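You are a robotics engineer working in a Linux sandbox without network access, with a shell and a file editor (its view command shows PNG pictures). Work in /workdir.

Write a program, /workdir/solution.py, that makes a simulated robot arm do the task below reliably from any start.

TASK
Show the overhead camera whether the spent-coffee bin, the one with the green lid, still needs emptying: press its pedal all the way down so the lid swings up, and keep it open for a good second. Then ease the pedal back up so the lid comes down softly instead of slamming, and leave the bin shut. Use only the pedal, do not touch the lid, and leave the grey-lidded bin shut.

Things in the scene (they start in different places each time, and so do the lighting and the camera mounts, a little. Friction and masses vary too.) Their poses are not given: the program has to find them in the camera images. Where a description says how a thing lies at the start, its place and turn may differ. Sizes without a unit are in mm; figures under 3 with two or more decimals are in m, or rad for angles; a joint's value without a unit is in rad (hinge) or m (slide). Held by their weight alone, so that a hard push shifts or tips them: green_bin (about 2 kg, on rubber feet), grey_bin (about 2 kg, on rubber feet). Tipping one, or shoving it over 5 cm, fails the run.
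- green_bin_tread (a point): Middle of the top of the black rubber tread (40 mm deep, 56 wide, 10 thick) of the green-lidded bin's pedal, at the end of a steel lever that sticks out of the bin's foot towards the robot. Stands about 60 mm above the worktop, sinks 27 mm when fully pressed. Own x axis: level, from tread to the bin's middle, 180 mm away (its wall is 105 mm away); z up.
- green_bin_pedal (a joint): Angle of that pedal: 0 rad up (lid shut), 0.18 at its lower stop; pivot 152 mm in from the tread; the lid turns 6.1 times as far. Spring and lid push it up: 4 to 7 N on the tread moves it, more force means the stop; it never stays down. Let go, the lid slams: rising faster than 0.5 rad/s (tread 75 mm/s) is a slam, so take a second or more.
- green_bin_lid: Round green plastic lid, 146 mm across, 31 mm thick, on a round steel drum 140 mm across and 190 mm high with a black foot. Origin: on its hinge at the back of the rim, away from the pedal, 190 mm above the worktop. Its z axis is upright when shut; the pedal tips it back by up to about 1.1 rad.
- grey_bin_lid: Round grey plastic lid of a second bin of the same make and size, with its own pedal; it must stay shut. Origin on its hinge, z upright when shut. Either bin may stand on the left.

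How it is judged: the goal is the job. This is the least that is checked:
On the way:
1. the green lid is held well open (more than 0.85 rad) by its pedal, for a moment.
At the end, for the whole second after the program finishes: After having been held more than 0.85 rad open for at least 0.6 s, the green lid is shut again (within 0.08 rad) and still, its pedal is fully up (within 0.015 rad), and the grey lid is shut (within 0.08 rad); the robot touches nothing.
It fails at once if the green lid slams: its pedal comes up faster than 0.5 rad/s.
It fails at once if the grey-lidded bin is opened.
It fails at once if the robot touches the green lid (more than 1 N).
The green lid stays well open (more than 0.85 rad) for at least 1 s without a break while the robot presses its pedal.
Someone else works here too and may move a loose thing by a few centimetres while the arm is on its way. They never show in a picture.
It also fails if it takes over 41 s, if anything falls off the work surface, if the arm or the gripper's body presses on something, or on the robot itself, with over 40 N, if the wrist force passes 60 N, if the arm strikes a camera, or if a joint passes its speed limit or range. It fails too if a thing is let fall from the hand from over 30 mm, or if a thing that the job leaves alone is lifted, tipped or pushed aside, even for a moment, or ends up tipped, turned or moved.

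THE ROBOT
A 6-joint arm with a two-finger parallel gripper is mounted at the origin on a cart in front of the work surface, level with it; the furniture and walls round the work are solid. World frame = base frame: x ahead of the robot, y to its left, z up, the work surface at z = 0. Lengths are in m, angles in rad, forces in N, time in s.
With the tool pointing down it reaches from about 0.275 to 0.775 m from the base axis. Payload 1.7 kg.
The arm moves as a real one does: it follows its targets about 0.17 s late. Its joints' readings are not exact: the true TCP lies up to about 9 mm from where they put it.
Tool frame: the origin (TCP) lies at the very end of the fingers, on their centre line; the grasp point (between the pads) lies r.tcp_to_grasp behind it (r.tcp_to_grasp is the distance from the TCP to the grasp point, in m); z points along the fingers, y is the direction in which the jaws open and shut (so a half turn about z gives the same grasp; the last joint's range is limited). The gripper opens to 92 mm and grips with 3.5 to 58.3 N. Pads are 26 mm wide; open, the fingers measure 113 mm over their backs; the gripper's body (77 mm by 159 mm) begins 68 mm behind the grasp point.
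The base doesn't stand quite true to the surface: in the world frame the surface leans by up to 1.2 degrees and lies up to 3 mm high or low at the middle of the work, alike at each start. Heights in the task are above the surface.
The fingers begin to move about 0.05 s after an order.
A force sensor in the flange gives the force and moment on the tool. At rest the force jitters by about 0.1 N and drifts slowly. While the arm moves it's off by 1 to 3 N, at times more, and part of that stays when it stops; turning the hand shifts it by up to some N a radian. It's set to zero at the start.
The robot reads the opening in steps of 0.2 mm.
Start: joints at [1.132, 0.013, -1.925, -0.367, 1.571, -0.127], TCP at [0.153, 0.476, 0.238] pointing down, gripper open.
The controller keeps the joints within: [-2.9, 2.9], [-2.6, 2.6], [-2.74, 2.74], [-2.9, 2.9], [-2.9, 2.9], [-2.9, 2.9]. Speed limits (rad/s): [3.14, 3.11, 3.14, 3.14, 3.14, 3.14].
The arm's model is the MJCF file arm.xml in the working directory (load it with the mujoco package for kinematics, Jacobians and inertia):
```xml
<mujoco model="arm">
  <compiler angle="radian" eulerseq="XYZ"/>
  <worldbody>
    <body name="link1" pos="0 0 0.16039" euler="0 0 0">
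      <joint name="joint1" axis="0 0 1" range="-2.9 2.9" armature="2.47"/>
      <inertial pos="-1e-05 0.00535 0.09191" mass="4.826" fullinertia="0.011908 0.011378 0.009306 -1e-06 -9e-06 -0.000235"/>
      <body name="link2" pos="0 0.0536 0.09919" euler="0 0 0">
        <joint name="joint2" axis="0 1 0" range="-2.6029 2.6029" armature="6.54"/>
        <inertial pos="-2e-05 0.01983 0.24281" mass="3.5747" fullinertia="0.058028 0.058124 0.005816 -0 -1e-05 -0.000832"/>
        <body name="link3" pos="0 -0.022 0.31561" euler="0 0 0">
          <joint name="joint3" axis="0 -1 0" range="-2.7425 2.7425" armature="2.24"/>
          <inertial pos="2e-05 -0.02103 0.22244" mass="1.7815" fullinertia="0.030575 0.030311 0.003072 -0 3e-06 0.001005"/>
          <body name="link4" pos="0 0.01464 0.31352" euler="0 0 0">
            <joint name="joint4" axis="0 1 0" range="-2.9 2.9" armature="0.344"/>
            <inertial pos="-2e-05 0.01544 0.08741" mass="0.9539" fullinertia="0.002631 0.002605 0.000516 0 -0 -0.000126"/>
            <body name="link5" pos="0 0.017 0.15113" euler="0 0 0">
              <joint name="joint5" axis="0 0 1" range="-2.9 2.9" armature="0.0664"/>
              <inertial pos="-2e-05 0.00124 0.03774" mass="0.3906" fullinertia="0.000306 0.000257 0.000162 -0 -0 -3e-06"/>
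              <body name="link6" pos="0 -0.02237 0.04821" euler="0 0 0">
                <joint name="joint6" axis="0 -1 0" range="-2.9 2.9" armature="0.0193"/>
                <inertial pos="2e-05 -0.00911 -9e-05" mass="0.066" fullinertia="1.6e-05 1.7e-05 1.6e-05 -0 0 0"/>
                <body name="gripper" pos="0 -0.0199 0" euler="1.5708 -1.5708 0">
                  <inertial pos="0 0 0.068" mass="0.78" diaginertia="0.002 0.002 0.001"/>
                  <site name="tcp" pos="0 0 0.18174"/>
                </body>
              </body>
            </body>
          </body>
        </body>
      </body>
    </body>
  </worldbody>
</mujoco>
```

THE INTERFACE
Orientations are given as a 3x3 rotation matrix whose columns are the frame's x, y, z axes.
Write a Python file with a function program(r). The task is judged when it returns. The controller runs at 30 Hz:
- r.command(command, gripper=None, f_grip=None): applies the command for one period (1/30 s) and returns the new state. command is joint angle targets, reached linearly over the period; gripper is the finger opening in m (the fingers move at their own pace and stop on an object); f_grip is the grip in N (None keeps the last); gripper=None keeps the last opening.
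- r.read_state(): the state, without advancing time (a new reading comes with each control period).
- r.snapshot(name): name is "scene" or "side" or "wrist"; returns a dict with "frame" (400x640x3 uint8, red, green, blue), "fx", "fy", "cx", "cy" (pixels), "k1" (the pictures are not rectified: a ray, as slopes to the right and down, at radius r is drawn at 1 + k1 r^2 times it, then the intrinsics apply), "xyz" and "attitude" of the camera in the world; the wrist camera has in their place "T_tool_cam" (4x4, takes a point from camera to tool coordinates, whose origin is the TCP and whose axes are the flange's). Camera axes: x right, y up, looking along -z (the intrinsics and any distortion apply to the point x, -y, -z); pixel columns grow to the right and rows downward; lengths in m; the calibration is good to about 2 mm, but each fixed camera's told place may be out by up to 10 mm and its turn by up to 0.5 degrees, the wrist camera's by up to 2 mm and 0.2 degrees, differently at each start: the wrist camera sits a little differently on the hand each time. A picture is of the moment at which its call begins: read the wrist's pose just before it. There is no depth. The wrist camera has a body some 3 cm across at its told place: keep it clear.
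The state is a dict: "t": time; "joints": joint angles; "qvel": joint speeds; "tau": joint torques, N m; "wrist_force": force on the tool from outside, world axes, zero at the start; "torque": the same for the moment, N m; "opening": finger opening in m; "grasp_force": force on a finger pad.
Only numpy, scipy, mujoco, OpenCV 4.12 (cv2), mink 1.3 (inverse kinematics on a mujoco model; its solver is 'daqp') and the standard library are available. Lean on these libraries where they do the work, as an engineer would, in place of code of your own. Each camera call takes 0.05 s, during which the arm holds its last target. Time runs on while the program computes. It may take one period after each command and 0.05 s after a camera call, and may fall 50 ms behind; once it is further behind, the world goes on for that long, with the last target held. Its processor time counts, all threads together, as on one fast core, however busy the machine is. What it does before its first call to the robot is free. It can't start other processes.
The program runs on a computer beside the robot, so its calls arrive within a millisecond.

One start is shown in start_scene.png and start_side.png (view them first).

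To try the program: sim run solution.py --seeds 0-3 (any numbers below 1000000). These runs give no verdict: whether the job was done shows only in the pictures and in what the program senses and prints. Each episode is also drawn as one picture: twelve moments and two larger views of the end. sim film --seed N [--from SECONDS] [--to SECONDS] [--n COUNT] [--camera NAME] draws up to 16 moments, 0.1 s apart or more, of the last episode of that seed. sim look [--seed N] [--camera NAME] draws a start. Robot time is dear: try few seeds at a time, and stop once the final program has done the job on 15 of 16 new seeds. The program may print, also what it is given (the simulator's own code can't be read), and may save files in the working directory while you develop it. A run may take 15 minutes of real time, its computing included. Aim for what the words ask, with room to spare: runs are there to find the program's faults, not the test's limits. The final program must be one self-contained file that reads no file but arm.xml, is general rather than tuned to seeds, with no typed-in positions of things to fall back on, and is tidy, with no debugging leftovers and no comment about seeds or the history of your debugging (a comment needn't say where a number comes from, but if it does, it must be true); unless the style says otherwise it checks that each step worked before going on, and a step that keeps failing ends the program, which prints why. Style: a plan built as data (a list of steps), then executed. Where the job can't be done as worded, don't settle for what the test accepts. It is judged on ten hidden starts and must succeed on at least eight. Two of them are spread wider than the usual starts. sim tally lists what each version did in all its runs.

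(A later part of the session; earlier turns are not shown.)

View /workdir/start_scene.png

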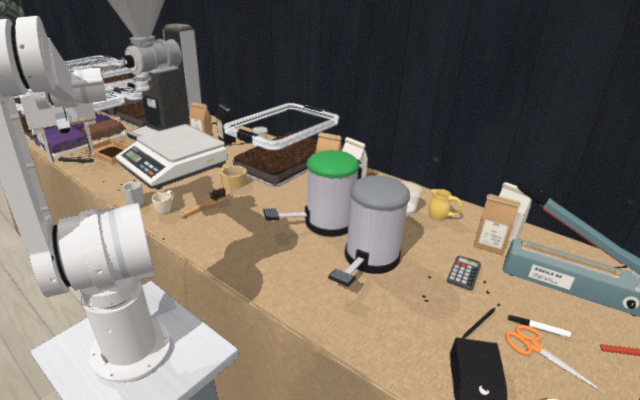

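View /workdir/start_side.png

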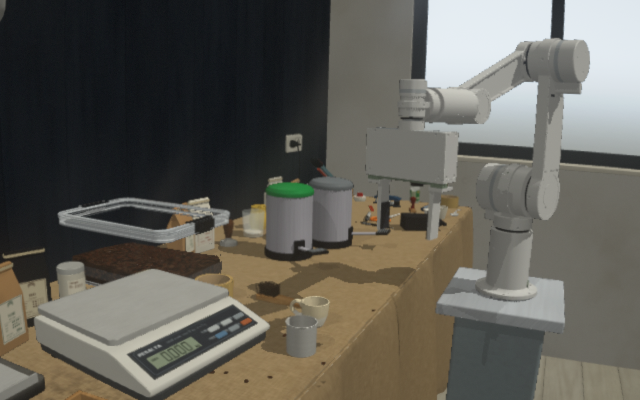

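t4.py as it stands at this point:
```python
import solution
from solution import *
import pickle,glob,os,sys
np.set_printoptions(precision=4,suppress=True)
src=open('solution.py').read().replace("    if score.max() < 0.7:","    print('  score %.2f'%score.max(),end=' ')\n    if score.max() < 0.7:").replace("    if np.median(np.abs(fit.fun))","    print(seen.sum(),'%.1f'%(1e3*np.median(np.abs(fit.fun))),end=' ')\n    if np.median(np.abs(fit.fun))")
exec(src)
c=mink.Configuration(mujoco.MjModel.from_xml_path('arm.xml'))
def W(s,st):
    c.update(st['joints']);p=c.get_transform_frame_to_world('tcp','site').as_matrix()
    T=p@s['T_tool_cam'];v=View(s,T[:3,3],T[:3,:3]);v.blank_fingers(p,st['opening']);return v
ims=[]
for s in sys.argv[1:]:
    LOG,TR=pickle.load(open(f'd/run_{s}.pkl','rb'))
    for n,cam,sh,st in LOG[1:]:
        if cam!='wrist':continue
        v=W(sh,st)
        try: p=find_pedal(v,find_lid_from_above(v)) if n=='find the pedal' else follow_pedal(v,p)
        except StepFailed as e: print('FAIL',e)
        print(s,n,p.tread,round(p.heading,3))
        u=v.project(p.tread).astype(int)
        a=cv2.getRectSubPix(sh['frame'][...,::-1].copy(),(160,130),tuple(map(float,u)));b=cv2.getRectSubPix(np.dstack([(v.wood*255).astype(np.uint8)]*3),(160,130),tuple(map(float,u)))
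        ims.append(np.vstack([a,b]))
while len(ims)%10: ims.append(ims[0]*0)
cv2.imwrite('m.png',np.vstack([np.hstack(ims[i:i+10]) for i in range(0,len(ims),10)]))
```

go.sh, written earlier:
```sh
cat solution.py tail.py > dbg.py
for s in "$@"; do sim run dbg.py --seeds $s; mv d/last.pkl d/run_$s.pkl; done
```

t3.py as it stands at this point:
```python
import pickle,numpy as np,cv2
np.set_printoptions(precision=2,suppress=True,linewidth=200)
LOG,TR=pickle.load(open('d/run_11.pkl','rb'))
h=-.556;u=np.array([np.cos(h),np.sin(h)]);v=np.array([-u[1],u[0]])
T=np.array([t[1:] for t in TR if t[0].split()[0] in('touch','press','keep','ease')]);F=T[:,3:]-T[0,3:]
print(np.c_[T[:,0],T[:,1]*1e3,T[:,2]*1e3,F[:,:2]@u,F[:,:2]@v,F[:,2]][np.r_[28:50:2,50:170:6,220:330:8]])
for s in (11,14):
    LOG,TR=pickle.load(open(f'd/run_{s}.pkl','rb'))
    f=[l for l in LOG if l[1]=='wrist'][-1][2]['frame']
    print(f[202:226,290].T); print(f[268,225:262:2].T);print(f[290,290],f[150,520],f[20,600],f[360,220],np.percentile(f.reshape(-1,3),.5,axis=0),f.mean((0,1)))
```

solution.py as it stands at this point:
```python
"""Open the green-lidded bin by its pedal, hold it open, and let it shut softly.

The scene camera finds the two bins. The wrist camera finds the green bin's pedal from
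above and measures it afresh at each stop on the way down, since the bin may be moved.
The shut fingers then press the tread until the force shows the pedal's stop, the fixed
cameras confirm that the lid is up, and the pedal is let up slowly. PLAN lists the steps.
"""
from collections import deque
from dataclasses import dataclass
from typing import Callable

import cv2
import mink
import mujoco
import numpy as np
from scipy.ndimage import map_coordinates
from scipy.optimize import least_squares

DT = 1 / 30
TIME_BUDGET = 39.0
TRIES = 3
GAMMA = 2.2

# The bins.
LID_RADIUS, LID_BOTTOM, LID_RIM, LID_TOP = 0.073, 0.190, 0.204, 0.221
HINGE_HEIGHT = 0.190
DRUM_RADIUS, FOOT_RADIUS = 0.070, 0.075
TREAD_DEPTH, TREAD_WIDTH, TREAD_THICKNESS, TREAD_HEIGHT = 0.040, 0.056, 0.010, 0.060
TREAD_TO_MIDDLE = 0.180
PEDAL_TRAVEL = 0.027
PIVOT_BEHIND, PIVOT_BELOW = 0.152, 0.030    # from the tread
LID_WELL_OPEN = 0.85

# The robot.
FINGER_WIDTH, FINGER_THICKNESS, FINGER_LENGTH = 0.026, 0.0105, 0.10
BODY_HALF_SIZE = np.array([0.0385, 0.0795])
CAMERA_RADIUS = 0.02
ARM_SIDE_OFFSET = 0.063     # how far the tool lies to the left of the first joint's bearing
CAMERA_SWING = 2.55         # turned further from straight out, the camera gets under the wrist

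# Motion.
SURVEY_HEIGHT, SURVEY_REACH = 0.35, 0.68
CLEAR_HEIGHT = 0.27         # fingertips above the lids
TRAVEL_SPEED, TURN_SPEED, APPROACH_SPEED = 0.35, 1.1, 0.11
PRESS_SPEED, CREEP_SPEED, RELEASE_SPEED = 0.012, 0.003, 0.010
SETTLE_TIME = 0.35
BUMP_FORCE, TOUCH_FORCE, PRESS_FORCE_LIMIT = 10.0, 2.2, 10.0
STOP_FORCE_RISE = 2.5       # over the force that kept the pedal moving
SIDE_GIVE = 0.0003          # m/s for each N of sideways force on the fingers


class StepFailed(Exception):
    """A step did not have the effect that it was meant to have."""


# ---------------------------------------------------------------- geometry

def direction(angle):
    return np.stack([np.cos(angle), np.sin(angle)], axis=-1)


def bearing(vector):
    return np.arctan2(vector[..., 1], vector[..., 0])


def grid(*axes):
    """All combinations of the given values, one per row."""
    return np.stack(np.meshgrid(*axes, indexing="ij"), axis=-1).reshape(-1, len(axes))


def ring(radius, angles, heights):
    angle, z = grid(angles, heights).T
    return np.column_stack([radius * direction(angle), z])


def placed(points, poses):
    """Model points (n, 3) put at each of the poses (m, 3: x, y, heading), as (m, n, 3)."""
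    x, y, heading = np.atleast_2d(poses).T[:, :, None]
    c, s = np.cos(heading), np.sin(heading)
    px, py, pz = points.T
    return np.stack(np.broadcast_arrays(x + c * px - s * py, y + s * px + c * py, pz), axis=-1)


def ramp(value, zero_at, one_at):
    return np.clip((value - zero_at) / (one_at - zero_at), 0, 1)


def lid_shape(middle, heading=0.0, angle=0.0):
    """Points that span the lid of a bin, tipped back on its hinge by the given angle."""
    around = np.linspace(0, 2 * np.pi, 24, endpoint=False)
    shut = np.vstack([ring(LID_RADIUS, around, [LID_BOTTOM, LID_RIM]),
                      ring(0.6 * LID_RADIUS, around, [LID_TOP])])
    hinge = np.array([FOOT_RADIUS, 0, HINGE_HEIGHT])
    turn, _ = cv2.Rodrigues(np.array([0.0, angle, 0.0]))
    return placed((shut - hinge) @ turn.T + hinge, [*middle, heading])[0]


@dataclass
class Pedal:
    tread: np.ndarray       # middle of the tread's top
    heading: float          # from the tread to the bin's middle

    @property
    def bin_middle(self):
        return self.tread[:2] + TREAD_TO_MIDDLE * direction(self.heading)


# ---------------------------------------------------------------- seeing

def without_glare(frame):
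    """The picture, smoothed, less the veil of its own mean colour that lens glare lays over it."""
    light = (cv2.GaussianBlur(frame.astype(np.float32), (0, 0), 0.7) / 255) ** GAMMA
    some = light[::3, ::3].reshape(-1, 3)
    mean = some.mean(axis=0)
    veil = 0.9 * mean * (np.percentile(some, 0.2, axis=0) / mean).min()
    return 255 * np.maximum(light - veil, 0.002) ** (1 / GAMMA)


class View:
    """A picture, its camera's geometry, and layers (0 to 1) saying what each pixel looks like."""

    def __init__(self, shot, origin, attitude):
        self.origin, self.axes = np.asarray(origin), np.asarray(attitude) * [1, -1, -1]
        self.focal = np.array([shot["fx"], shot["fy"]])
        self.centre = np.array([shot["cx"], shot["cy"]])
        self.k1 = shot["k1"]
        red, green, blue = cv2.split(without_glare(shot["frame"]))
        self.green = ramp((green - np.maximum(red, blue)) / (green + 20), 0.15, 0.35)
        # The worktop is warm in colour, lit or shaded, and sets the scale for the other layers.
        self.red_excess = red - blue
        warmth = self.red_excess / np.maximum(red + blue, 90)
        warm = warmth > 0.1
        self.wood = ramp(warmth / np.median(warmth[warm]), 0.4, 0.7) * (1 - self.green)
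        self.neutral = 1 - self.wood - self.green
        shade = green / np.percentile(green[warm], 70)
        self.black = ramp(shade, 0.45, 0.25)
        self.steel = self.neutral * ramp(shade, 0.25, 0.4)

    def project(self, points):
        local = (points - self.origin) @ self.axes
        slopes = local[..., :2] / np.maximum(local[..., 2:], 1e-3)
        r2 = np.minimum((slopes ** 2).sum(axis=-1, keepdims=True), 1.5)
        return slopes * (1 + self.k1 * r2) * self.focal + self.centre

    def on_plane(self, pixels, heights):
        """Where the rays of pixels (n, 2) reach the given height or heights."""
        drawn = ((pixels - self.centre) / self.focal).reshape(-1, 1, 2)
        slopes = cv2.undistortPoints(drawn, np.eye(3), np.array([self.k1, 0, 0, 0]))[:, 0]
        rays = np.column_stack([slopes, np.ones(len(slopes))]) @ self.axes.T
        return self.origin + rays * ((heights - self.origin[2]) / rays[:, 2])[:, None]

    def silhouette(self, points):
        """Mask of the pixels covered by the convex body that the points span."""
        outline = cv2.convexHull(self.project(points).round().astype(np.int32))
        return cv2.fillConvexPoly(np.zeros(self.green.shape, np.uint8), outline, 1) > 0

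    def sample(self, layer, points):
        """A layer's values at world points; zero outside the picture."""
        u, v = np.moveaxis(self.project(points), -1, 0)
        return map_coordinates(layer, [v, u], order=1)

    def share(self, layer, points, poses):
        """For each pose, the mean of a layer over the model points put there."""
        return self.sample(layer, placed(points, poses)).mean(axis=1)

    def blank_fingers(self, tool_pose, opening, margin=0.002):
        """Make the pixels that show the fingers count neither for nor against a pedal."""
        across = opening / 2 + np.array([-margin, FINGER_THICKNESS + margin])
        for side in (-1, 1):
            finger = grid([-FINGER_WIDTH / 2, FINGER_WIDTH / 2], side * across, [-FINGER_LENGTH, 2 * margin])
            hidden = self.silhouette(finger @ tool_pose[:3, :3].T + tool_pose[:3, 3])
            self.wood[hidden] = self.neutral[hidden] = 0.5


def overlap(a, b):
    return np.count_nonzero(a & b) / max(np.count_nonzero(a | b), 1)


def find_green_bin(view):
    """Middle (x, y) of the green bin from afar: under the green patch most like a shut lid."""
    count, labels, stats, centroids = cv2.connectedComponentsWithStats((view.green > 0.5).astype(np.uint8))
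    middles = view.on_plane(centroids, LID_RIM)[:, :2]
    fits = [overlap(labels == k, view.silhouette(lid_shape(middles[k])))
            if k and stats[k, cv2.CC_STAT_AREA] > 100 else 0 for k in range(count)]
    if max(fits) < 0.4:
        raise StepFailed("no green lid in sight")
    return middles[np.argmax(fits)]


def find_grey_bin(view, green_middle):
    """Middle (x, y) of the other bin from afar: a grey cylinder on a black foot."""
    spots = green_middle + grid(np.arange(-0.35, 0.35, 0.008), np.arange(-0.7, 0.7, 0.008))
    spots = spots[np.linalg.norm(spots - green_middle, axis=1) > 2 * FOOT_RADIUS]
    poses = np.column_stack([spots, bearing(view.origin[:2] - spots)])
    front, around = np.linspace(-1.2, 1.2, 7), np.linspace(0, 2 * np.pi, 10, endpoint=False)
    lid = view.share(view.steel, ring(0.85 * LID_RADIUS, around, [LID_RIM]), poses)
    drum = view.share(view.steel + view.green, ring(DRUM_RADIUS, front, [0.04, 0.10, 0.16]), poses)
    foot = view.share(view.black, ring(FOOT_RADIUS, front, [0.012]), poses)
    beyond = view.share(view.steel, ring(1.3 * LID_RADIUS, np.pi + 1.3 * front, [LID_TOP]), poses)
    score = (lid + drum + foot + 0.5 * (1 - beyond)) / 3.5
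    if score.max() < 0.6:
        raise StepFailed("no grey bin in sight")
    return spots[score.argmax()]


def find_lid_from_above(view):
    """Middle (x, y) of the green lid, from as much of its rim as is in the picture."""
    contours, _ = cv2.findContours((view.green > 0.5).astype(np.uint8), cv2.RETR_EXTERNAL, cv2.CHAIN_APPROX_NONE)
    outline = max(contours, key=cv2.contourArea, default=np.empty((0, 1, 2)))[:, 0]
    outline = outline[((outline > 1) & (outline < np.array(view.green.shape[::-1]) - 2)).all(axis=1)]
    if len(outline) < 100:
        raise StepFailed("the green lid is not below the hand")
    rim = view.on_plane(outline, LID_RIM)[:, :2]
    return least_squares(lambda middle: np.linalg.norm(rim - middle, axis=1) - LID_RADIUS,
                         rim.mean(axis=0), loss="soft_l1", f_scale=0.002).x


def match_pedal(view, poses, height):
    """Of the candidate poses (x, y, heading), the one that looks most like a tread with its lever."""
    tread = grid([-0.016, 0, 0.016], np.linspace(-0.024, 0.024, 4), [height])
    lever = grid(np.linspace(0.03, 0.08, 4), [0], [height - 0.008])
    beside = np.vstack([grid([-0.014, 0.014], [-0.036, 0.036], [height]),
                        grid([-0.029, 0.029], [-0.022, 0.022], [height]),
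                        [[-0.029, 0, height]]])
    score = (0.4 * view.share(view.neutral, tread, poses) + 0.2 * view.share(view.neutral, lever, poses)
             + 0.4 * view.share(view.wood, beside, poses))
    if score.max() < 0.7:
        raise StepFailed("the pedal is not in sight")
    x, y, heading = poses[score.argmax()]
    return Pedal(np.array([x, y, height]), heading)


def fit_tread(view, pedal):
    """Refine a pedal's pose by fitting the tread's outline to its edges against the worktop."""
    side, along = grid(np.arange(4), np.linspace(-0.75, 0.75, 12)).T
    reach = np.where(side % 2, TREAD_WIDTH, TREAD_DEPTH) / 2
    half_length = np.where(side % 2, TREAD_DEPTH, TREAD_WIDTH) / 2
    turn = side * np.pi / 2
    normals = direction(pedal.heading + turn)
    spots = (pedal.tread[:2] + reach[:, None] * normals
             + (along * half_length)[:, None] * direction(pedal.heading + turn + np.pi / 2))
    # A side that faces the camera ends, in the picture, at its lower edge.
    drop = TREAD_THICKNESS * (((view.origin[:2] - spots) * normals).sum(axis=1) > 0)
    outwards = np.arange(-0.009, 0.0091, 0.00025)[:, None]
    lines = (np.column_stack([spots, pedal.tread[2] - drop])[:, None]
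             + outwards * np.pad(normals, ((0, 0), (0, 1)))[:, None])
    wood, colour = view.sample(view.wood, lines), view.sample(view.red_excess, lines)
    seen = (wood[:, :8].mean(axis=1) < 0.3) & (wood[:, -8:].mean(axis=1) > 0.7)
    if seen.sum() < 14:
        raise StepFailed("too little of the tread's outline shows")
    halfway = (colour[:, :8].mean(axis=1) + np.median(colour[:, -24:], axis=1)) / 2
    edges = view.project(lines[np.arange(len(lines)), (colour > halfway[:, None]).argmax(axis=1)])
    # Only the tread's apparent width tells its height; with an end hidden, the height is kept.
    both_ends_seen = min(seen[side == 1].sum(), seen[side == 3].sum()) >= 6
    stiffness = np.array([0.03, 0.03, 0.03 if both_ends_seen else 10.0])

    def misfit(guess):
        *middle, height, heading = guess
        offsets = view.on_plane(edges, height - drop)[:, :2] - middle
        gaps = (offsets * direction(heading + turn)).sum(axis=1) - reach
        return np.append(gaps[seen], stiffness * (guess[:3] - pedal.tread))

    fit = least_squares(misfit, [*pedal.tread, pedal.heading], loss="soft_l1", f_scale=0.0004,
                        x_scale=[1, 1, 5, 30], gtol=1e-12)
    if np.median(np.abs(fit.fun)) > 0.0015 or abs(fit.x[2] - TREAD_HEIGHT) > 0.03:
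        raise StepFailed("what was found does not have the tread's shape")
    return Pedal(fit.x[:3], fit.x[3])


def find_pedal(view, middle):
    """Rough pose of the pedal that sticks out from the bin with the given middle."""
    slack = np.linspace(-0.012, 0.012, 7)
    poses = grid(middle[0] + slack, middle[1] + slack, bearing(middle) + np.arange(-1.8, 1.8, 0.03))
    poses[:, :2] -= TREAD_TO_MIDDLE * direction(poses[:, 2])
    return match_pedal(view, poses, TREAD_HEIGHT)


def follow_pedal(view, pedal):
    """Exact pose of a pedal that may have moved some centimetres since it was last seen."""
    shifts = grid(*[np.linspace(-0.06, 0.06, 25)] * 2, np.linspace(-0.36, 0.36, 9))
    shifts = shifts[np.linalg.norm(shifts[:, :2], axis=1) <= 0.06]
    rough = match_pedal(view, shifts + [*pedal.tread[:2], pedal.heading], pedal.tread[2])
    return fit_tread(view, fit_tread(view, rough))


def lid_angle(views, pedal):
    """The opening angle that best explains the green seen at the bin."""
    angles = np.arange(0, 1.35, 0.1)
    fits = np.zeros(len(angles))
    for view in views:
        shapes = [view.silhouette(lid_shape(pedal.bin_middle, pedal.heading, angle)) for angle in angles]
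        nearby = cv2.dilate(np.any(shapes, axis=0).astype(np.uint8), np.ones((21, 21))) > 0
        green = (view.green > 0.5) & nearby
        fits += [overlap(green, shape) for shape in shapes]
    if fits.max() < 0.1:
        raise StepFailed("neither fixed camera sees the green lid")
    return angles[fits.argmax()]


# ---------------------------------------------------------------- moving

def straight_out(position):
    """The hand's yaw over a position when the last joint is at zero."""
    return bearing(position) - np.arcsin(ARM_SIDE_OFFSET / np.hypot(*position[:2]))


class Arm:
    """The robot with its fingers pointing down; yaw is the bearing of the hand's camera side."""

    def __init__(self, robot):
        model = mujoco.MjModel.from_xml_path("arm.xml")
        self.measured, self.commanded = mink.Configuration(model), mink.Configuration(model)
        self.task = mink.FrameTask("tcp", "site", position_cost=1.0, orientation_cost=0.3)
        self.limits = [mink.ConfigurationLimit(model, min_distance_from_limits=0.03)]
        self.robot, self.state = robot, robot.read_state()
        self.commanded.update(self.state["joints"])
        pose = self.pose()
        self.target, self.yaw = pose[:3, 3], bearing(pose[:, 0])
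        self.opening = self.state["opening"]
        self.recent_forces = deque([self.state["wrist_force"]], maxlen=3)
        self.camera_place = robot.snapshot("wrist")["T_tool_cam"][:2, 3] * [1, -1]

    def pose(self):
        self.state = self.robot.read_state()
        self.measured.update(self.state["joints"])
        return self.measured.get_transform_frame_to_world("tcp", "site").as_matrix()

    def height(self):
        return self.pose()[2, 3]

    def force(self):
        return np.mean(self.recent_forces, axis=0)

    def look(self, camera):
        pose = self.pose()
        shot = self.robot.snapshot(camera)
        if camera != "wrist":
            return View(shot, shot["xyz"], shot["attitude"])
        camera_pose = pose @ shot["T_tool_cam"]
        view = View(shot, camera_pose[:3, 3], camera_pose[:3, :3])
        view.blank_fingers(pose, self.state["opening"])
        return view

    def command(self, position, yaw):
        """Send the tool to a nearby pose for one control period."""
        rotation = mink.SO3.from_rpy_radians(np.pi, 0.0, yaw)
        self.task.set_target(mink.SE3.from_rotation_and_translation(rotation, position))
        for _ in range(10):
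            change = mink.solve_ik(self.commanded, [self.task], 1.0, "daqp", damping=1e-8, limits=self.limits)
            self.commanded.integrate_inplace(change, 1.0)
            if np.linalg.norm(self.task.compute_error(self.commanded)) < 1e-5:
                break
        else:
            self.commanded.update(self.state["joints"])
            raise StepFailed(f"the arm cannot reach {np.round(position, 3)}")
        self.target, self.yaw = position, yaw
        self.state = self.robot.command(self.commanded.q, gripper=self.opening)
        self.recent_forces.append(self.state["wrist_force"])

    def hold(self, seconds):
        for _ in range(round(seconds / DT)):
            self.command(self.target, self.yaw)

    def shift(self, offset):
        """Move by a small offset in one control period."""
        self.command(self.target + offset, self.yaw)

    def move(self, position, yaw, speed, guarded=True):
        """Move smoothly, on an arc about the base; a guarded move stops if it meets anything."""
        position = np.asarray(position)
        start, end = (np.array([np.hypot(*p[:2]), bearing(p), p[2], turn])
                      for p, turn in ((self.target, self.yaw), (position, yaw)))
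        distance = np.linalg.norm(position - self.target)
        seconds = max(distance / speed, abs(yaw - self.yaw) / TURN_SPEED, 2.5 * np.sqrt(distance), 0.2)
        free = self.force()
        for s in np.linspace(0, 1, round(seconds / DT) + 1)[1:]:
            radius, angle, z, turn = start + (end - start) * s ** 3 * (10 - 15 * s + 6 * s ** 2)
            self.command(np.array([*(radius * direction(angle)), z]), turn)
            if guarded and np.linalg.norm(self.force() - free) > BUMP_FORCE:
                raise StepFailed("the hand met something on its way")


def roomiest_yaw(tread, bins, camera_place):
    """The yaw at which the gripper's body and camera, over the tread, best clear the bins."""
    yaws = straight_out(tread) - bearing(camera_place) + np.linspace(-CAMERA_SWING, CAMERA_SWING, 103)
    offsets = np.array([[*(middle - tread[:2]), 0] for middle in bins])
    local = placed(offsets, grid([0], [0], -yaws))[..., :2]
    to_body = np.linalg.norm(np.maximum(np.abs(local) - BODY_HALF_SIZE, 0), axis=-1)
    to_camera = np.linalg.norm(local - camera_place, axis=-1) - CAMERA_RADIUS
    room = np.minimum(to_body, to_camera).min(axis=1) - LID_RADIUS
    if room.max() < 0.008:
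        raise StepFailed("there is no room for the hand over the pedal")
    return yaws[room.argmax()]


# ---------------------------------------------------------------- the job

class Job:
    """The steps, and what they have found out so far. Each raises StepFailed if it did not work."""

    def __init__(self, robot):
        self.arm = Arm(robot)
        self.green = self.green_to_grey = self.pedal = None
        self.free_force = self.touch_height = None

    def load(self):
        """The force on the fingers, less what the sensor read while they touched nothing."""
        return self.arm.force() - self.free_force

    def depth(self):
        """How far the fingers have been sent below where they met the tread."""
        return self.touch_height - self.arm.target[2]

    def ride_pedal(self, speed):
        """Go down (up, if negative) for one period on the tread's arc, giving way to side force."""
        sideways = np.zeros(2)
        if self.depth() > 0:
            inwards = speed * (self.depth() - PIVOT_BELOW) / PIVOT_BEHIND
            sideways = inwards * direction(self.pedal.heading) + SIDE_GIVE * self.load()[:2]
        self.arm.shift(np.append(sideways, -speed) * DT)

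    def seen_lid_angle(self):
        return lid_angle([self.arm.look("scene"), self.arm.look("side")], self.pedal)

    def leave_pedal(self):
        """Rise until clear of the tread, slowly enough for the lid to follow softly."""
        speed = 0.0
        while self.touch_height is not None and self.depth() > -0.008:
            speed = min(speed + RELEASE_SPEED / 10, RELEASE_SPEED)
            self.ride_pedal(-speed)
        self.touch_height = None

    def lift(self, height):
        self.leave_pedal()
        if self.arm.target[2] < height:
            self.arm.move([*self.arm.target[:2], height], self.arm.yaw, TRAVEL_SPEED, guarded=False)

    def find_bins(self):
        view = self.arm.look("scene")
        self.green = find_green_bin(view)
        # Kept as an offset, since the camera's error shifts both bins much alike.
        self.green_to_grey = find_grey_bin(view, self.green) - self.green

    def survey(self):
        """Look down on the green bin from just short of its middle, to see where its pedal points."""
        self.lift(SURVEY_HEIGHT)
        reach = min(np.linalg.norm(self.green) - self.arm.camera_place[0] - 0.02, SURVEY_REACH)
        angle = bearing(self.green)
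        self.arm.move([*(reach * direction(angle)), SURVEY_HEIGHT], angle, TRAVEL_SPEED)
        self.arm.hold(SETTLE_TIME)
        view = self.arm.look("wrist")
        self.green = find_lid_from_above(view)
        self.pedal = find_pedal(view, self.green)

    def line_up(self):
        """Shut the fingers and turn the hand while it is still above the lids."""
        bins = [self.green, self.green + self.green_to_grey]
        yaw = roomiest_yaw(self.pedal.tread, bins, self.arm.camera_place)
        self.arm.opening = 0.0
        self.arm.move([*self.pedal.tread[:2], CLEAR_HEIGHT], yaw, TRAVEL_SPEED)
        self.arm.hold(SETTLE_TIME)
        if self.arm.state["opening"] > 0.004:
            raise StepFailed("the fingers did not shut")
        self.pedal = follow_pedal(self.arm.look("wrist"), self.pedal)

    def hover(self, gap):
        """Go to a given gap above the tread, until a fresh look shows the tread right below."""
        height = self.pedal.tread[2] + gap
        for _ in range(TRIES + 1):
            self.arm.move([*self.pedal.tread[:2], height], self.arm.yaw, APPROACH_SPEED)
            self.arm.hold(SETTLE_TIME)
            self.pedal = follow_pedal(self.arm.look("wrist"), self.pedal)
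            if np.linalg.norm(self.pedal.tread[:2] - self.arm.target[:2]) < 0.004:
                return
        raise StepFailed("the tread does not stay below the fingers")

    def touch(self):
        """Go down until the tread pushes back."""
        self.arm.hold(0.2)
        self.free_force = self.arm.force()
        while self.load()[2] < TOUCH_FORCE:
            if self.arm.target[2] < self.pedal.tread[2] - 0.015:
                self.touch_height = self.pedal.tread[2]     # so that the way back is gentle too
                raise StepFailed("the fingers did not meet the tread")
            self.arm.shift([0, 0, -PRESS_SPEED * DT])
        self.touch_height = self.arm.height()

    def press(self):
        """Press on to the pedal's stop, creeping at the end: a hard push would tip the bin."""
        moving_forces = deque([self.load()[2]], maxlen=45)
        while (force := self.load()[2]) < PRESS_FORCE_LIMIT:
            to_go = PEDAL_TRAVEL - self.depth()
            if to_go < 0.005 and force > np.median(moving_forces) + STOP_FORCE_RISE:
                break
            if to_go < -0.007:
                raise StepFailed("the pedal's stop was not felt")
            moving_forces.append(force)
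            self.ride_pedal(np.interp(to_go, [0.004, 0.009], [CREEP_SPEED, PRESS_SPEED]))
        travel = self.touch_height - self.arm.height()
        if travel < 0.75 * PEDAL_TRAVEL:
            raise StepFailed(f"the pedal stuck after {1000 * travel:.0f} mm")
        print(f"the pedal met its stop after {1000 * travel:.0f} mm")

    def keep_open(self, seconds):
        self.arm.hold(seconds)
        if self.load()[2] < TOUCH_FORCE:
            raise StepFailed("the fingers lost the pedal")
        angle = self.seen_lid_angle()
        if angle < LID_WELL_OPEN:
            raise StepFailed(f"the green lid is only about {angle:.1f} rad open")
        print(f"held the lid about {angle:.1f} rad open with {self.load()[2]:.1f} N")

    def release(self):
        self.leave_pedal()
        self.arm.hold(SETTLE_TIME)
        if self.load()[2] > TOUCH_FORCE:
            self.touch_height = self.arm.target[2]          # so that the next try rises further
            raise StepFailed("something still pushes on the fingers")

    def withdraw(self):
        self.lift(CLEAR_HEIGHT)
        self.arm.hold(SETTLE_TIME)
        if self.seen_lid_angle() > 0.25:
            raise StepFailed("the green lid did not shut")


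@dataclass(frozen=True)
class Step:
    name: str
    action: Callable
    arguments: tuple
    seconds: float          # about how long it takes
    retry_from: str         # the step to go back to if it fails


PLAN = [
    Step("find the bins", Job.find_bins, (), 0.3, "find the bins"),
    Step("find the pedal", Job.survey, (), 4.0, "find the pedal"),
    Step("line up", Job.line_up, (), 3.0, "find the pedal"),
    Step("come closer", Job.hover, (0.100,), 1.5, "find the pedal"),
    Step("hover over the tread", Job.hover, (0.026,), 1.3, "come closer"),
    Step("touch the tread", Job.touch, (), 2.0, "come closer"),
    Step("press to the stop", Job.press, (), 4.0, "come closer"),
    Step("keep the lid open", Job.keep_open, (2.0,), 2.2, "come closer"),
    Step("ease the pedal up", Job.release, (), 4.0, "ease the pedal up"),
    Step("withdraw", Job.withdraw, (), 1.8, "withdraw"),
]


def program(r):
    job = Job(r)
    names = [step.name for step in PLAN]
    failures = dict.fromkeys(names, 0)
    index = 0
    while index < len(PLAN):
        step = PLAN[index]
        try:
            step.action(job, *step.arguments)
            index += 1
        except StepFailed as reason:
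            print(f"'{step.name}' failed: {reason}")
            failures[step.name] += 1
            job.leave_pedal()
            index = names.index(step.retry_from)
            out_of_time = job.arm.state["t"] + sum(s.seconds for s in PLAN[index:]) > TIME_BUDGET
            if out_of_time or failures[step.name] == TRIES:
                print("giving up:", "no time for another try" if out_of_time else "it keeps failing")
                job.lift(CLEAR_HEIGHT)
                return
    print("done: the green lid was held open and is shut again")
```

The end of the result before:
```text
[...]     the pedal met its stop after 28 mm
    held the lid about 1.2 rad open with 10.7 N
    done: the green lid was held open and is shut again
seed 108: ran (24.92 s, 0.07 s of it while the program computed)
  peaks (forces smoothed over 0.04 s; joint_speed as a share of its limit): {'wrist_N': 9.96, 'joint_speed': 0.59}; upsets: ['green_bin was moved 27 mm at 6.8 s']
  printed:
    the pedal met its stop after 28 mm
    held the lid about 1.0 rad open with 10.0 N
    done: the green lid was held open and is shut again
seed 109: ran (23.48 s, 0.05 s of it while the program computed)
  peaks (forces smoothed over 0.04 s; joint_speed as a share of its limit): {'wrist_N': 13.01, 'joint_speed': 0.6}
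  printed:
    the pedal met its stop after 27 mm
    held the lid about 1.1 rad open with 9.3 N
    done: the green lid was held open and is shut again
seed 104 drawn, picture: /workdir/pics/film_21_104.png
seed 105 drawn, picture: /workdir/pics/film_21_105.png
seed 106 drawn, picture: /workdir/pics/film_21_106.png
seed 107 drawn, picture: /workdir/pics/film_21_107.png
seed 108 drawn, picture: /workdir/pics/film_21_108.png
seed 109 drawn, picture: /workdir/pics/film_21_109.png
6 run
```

```bash
cd /workdir; sh go.sh 106; python t4.py 106; python - <<'E'
import pickle,cv2,numpy as np
from solution import *
LOG,TR=pickle.load(open('d/run_106.pkl','rb'))
s=[l for l in LOG if l[1]=='wrist'][-1][2];f=s['frame'];v=View(s,np.zeros(3),np.eye(3));g=without_glare(f)
print(f[198:222,290].T,g[198:222,290].T.astype(int),np.percentile(f.reshape(-1,3),.2,axis=0),f.mean((0,1)),sep='\n')
a=np.hstack([f[...,::-1],g[...,::-1].astype(np.uint8),np.dstack([(v.wood*255).astype(np.uint8)]*3)]);m=cv2.imread('m.png')
cv2.imwrite('m.png',np.vstack([a,cv2.resize(m,None,fx=1.2,fy=1.2)]))
E
```

View /workdir/m.png

```text
seed 106: stopped at 0.10 s: the program stopped with an error, or used up its computing time (0.1 s)
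  peaks (forces smoothed over 0.04 s; joint_speed as a share of its limit): {'wrist_N': 0.01, 'joint_speed': 0.0}
  printed:
    Traceback (most recent call last):
      File "/workdir/dbg.py", line 596, in program
        try: _prog(R())
             ~~~~~^^^^^
      File "/workdir/dbg.py", line 558, in program
        step.action(job, *step.arguments)
        ~~~~~~~~~~~^^^^^^^^^^^^^^^^^^^^^^
      File "/workdir/dbg.py", line 588, in f
        x={'find the bins':lambda:(job.green,job.grey),'find the pedal':lambda:(job.green,job.pedal.tread,round(job.pedal.heading,2)),'touch the tread':lambda:(round(job.touch_height,4),job.arm.state['joints'].round(2)),'press to the stop':lambda:(round(job.touch_height-job.arm.height(),4),job.load().round(1)),'keep the lid open':lambda:(job.load().round(1),),'ease the pedal up':lambda:(job.load().round(1),),'withdraw':lambda:()}.get(st.name,lambda:(job.pedal.tread,round(job.pedal.heading,3)))()
      File "/workdir/dbg.py", line 588, in <lambda>
        x={'find the bins':lambda:(job.green,job.grey),'find the pedal':lambda:(job.green,job.pedal.tread,round(job.pedal.heading,2)),'touch the tread':lambda:(round(job.touch_height,4),job.arm.state['joints'].round(2)),'press to the stop':lambda:(round(job.touch_height-job.arm.height(),4),job.load().round(1)),'keep the lid open':lambda:(job.load().round(1),),'ease the pedal up':lambda:(job.load().round(1),),'withdraw':lambda:()}.get(st.name,lambda:(job.pedal.tread,round(job.pedal.heading,3)))()
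                                             ^^^^^^^^
    AttributeError: 'Job' object has no attribute 'grey'. Did you mean: 'green'?
1 run
[[125 127 131 133 136 138 139 141 142 142 143 141 141 141 140 140 139 140
  139 140 139 138 138 139]
 [118 120 124 127 129 131 132 135 135 135 136 135 135 134 134 133 132 132
  133 133 132 132 132 132]
 [103 104 107 110 111 114 115 118 118 119 119 118 118 117 116 116 115 115
  115 116 115 115 115 116]]
[[124 125 128 130 132 133 135 137 138 138 138 138 138 137 137 137 136 136
  136 136 136 135 135 135]
 [117 119 121 124 125 127 128 130 131 132 132 132 132 131 131 130 129 129
  130 130 129 129 129 129]
 [102 103 105 107 109 110 112 114 115 116 116 115 115 114 114 114 113 113
  113 113 113 113 113 113]]
[36. 34. 32.]
[119.49461328 109.21226563  90.54722266]
Traceback (most recent call last):
  File "/workdir/t4.py", line 24, in <module>
    cv2.imwrite('m.png',np.vstack([np.hstack(ims[i:i+10]) for i in range(0,len(ims),10)]))
                        ~~~~~~~~~^^^^^^^^^^^^^^^^^^^^^^^^^^^^^^^^^^^^^^^^^^^^^^^^^^^^^^^^
ValueError: need at least one array to concatenate
```

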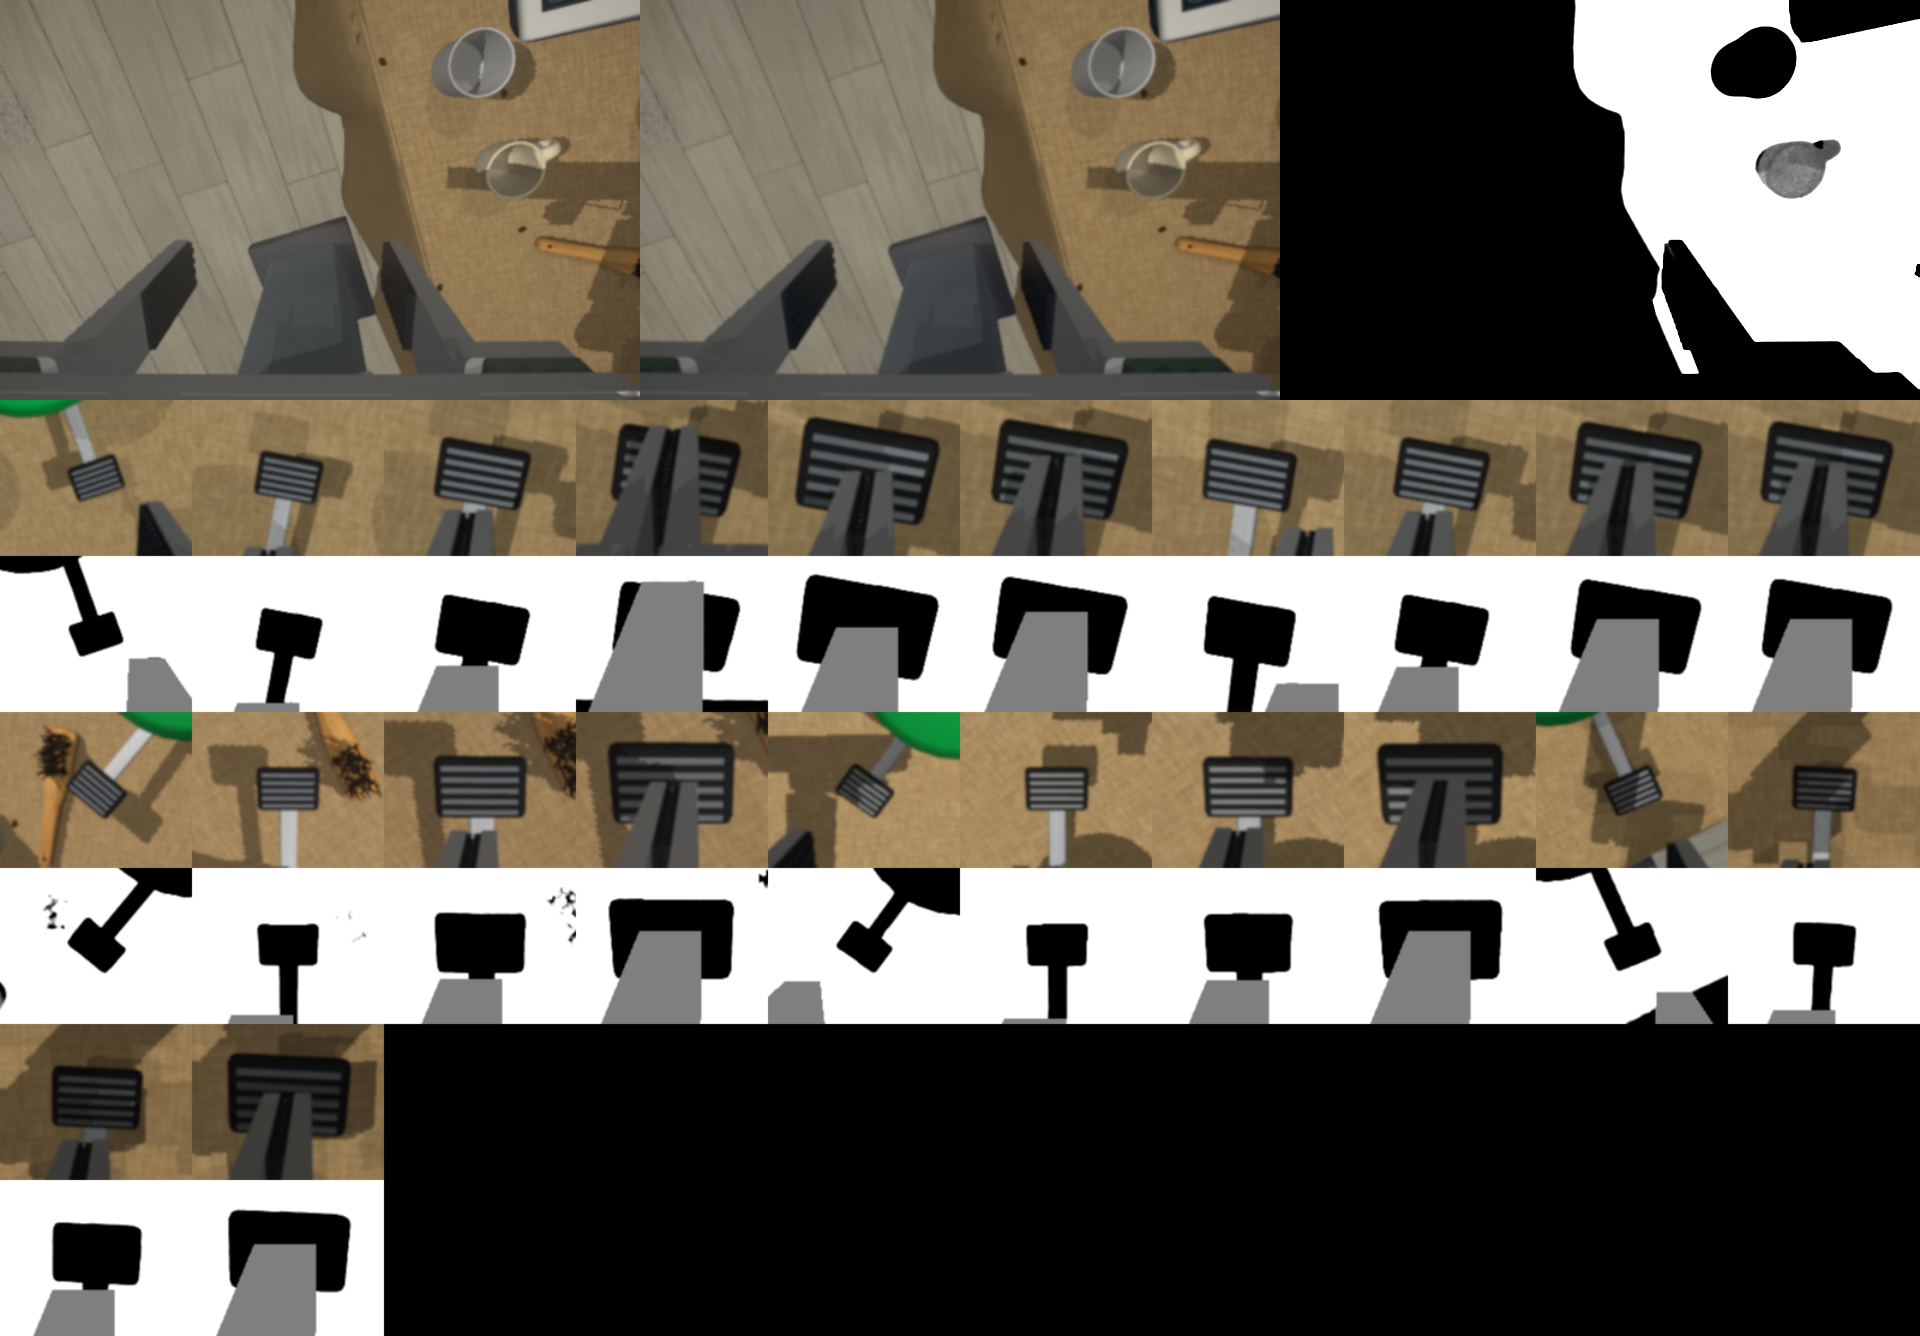

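```bash
cd /workdir; sed -i 's/job.grey/job.green_to_grey/' tail.py; sh go.sh 106; python t4.py 106; cat > t6.py <<'E'
import pickle,cv2,numpy as np
from solution import *
np.set_printoptions(linewidth=200)
LOG,TR=pickle.load(open('d/run_106.pkl','rb'))
s=[l for l in LOG if l[1]=='wrist'][-1][2];f=s['frame'];v=View(s,np.zeros(3),np.eye(3));g=without_glare(f)
print(f[198:222,290].T,g[198:222,290].T.astype(int),np.percentile(f.reshape(-1,3),.2,axis=0),f.mean((0,1)),sep='\n')
a=np.hstack([f[...,::-1],g[...,::-1].astype(np.uint8),np.dstack([(v.wood*255).astype(np.uint8)]*3)]);m=cv2.imread('m.png')
cv2.imwrite('m.png',np.vstack([a,cv2.resize(m,None,fx=1.2,fy=1.2)]))
E
python t6.py
```

View /workdir/m.png

```text
seed 106: ran (15.23 s)
  peaks (forces smoothed over 0.04 s; joint_speed as a share of its limit): {'wrist_N': 1.15, 'joint_speed': 0.57}
  printed:
    0.1 find the bins [ 0.6194 -0.2942] [0.074 0.38 ]
    3.6 find the pedal [ 0.6131 -0.2998] [ 0.4369 -0.3522  0.06  ] 0.3
    6.2 line up [ 0.4445 -0.3491  0.0611] 0.278
    7.6 come closer [ 0.444  -0.3487  0.0669] 0.28
    'hover over the tread' failed: too little of the tread's outline shows
    9.7 come closer [ 0.4439 -0.3487  0.0669] 0.28
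    'hover over the tread' failed: too little of the tread's outline shows
    11.8 come closer [ 0.4439 -0.3487  0.0671] 0.283
    'hover over the tread' failed: too little of the tread's outline shows
    giving up: it keeps failing
seed 106 drawn, picture: /workdir/pics/film_23_106.png
1 run
  score 0.98 106 find the pedal [ 0.4369 -0.3522  0.06  ] 0.295
  score 0.87 32 0.2 41 0.4 106 line up [ 0.4445 -0.3491  0.0611] 0.278
  score 0.85 36 0.1 37 0.2 106 come closer [ 0.444  -0.3487  0.0669] 0.28
  score 0.72 24 0.1 FAIL too little of the tread's outline shows
106 hover over the tread [ 0.444  -0.3487  0.0669] 0.28
  score 0.83 36 0.1 36 0.2 106 come closer [ 0.4439 -0.3487  0.0669] 0.28
  score 0.72 23 0.1 FAIL too little of the tread's outline shows
106 hover over the tread [ 0.4439 -0.3487  0.0669] 0.28
  score 0.83 36 0.2 36 0.2 106 come closer [ 0.4439 -0.3487  0.0671] 0.283
  score 0.72 23 0.1 FAIL too little of the tread's outline shows
106 hover over the tread [ 0.4439 -0.3487  0.0671] 0.283
[[126 127 127 127 127 120 100  73  56  54  55  56  58  58  58  60  60  61  65  69  76  78  79  77]
 [104 104 104 105 105  99  82  60  46  45  47  47  48  48  48  50  50  51  56  63  71  73  74  73]
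 [ 70  71  71  72  72  68  57  42  34  33  34  35  36  36  36  37  38  38  44  52  62  64  65  65]]
[[126 126 127 127 125 117  98  74  59  54  54  55  56  57  57  58  59  61  64  69  74  77  77  76]
 [103 104 104 104 103  96  81  61  48  45  45  46  47  47  48  49  49  51  56  62  68  72  72  71]
 [ 70  70  71  71  70  66  56  43  35  33  33  34  35  35  35  36  37  38  44  51  59  63  64  63]]
[10. 10. 10.]
[119.53602734 100.91641797  73.25673828]
```

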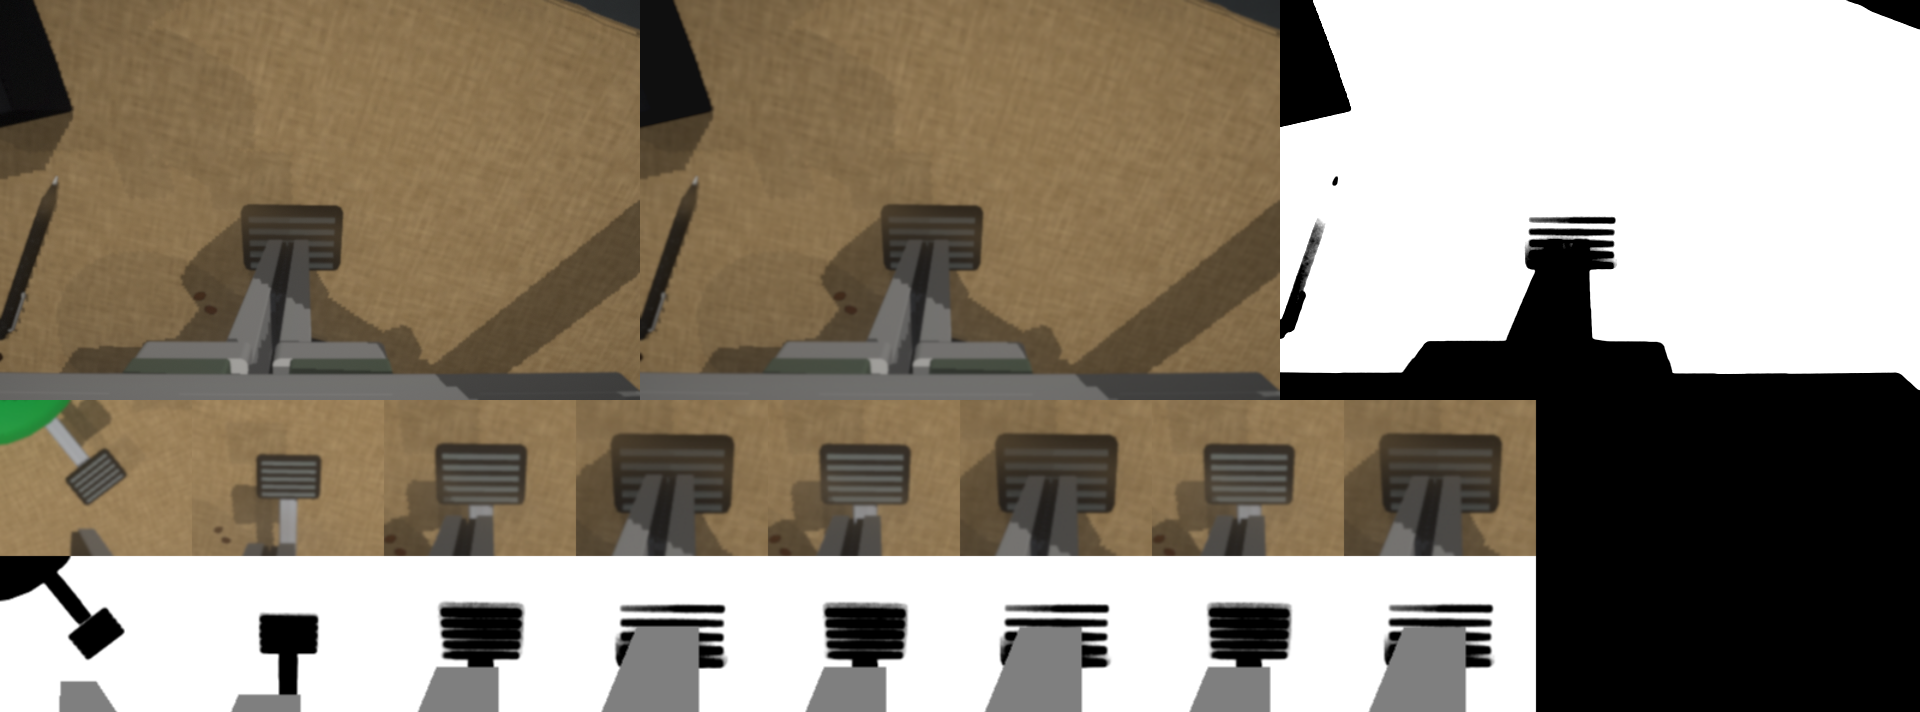

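```bash
cd /workdir; cp solution.py old.py; python - <<'E'
b=open('solution.py').read()
def rep(a,z,new):
    global b
    i=b.index(a);j=b.index(z,i);b=b[:i]+new+b[j:]
rep("def without_glare","class View:",'''def without_glare(frame):
    """The picture less the veil of blurred light from a hazy lens, judged by the darkest spot nearby."""
    light = (cv2.GaussianBlur(frame.astype(np.float32), (0, 0), 0.7) / 255) ** GAMMA
    scattered = cv2.blur(cv2.blur(light, (71, 71)), (71, 71)) + 1e-4
    darkest = cv2.erode((light / scattered).min(axis=2), np.ones((35, 35), np.uint8))
    haze = cv2.blur(np.minimum(0.9 * darkest, 0.3), (21, 21))
    return 255 * np.maximum(light - haze[..., None] * scattered, 0.002) ** (1 / GAMMA)


''')
open('solution.py','w').write(b)
E
cat > t7.py <<'E'
import pickle,sys,numpy as np,cv2,mink,mujoco
c=mink.Configuration(mujoco.MjModel.from_xml_path('arm.xml'))
def load(f,subs=()):
    s=open(f).read()
    for a,b in subs:
        assert a in s,a; s=s.replace(a,b)
    import types; m=types.ModuleType('mm'); sys.modules['mm']=m; exec(s,m.__dict__); return m
truth={11:(.4608,.2123,.055,-.555),14:(.4245,-.2237,.064,.495),21:(.5006,.109,.058,-.62),22:(.3715,-.266,.065,-.04),33:(.5073,-.2153,.064,.045),106:(.444,-.3487,.067,.28)}
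D=[]
for s,t in truth.items():
    L=[l for l in pickle.load(open(f'd/run_{s}.pkl','rb'))[0][1:] if l[1]=='wrist']
    for i,(n,_,sh,st) in enumerate(L[:4]):
        c.update(st['joints']);p=c.get_transform_frame_to_world('tcp','site').as_matrix()
        D.append((s,n,sh,st,p,np.array((.4887,-.2182,.063,.047) if s==33 and i<3 else t)))
def test(m,show=False):
    rng=np.random.default_rng(0);out=[];ims=[]
    for a in (0,.2,.3,.4,.5):
        bad=[];E=[]
        for s,n,sh,st,p,t in D:
            if a and s in(14,106): continue
            f=sh['frame'].astype(np.float32);f=((1-a)*f+a*cv2.GaussianBlur(f,(0,0),35)).astype(np.uint8)
            T=p@sh['T_tool_cam'];v=m.View({**sh,'frame':f},T[:3,3],T[:3,:3]);v.blank_fingers(p,st['opening'])
            if a in(0,.4) and n[0] in 'ch': ims.append(np.vstack([f[130:330,190:390,::-1],np.dstack([(v.wood*255).astype(np.uint8)]*3)[130:330,190:390]]))
            try:
                q=m.find_pedal(v,m.find_lid_from_above(v)) if n[0]=='f' else m.follow_pedal(v,m.Pedal(t[:3]+rng.uniform(-1,1,3)*[.025,.025,.003],t[3]+rng.uniform(-.1,.1)))
                e=np.linalg.norm(q.tread[:2]-t[:2]);ez=abs(q.tread[2]-t[2])
                if e>(.015 if n[0]=='f' else .004): bad.append(f'WRONG{s}{n[0]}{e*1e3:.0f}')
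                elif n[0] in'ch':E.append((e,ez))
            except m.StepFailed as x: bad.append(f'{s}{n[0]}:{str(x)[:7]}')
        print('  ',a,bad,(np.max(E,0)*1e3).round(1) if E else '')
    if show: cv2.imwrite('m.png',np.vstack([np.hstack(ims[:10]),np.hstack(ims[10:])]))
if __name__=='__main__':
    print('old');test(load('old.py'))
    print('new');test(load('solution.py'),True)
    for subs in ([('(35, 35)','(21, 21)'),('0.3), (21, 21)','0.3), (11, 11)')],[('(35, 35)','(61, 61)')],[('darkest, 0.3','darkest, 0.2')],[('red + blue, 90','red + blue, 60')]):
        print(subs);test(load('solution.py',subs))
E
python t7.py
```

View /workdir/m.png

```text
old
   0 ['106h:what wa'] [1.2 2.9]
   0.2 [] [0.9 2.1]
   0.3 [] [0.9 1.8]
   0.4 [] [1.6 2.5]
   0.5 ['22l:too lit'] [1.  1.8]
new
   0 [] [1.2 2.6]
   0.2 [] [0.8 2. ]
   0.3 [] [1.  1.5]
   0.4 [] [1.4 2.5]
   0.5 [] [0.8 1.8]
[('(35, 35)', '(21, 21)'), ('0.3), (21, 21)', '0.3), (11, 11)')]
   0 [] [1.2 1.9]
   0.2 [] [1.1 2. ]
   0.3 [] [1.1 1.4]
   0.4 [] [1.6 2.5]
   0.5 [] [1.  1.8]
[('(35, 35)', '(61, 61)')]
   0 [] [1.2 2.8]
   0.2 [] [1.  2.2]
   0.3 [] [1.  1.7]
   0.4 [] [1.4 2.5]
   0.5 [] [0.8 1.8]
[('darkest, 0.3', 'darkest, 0.2')]
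   0 [] [1.2 2.6]
   0.2 [] [0.8 2. ]
   0.3 [] [1.  1.6]
   0.4 [] [1.4 2.5]
   0.5 [] [0.8 1.8]
[('red + blue, 90', 'red + blue, 60')]
   0 [] [1.2 2.5]
   0.2 [] [0.8 2. ]
   0.3 [] [1.  1.5]
   0.4 [] [1.4 2.5]
   0.5 [] [0.8 1.8]
```

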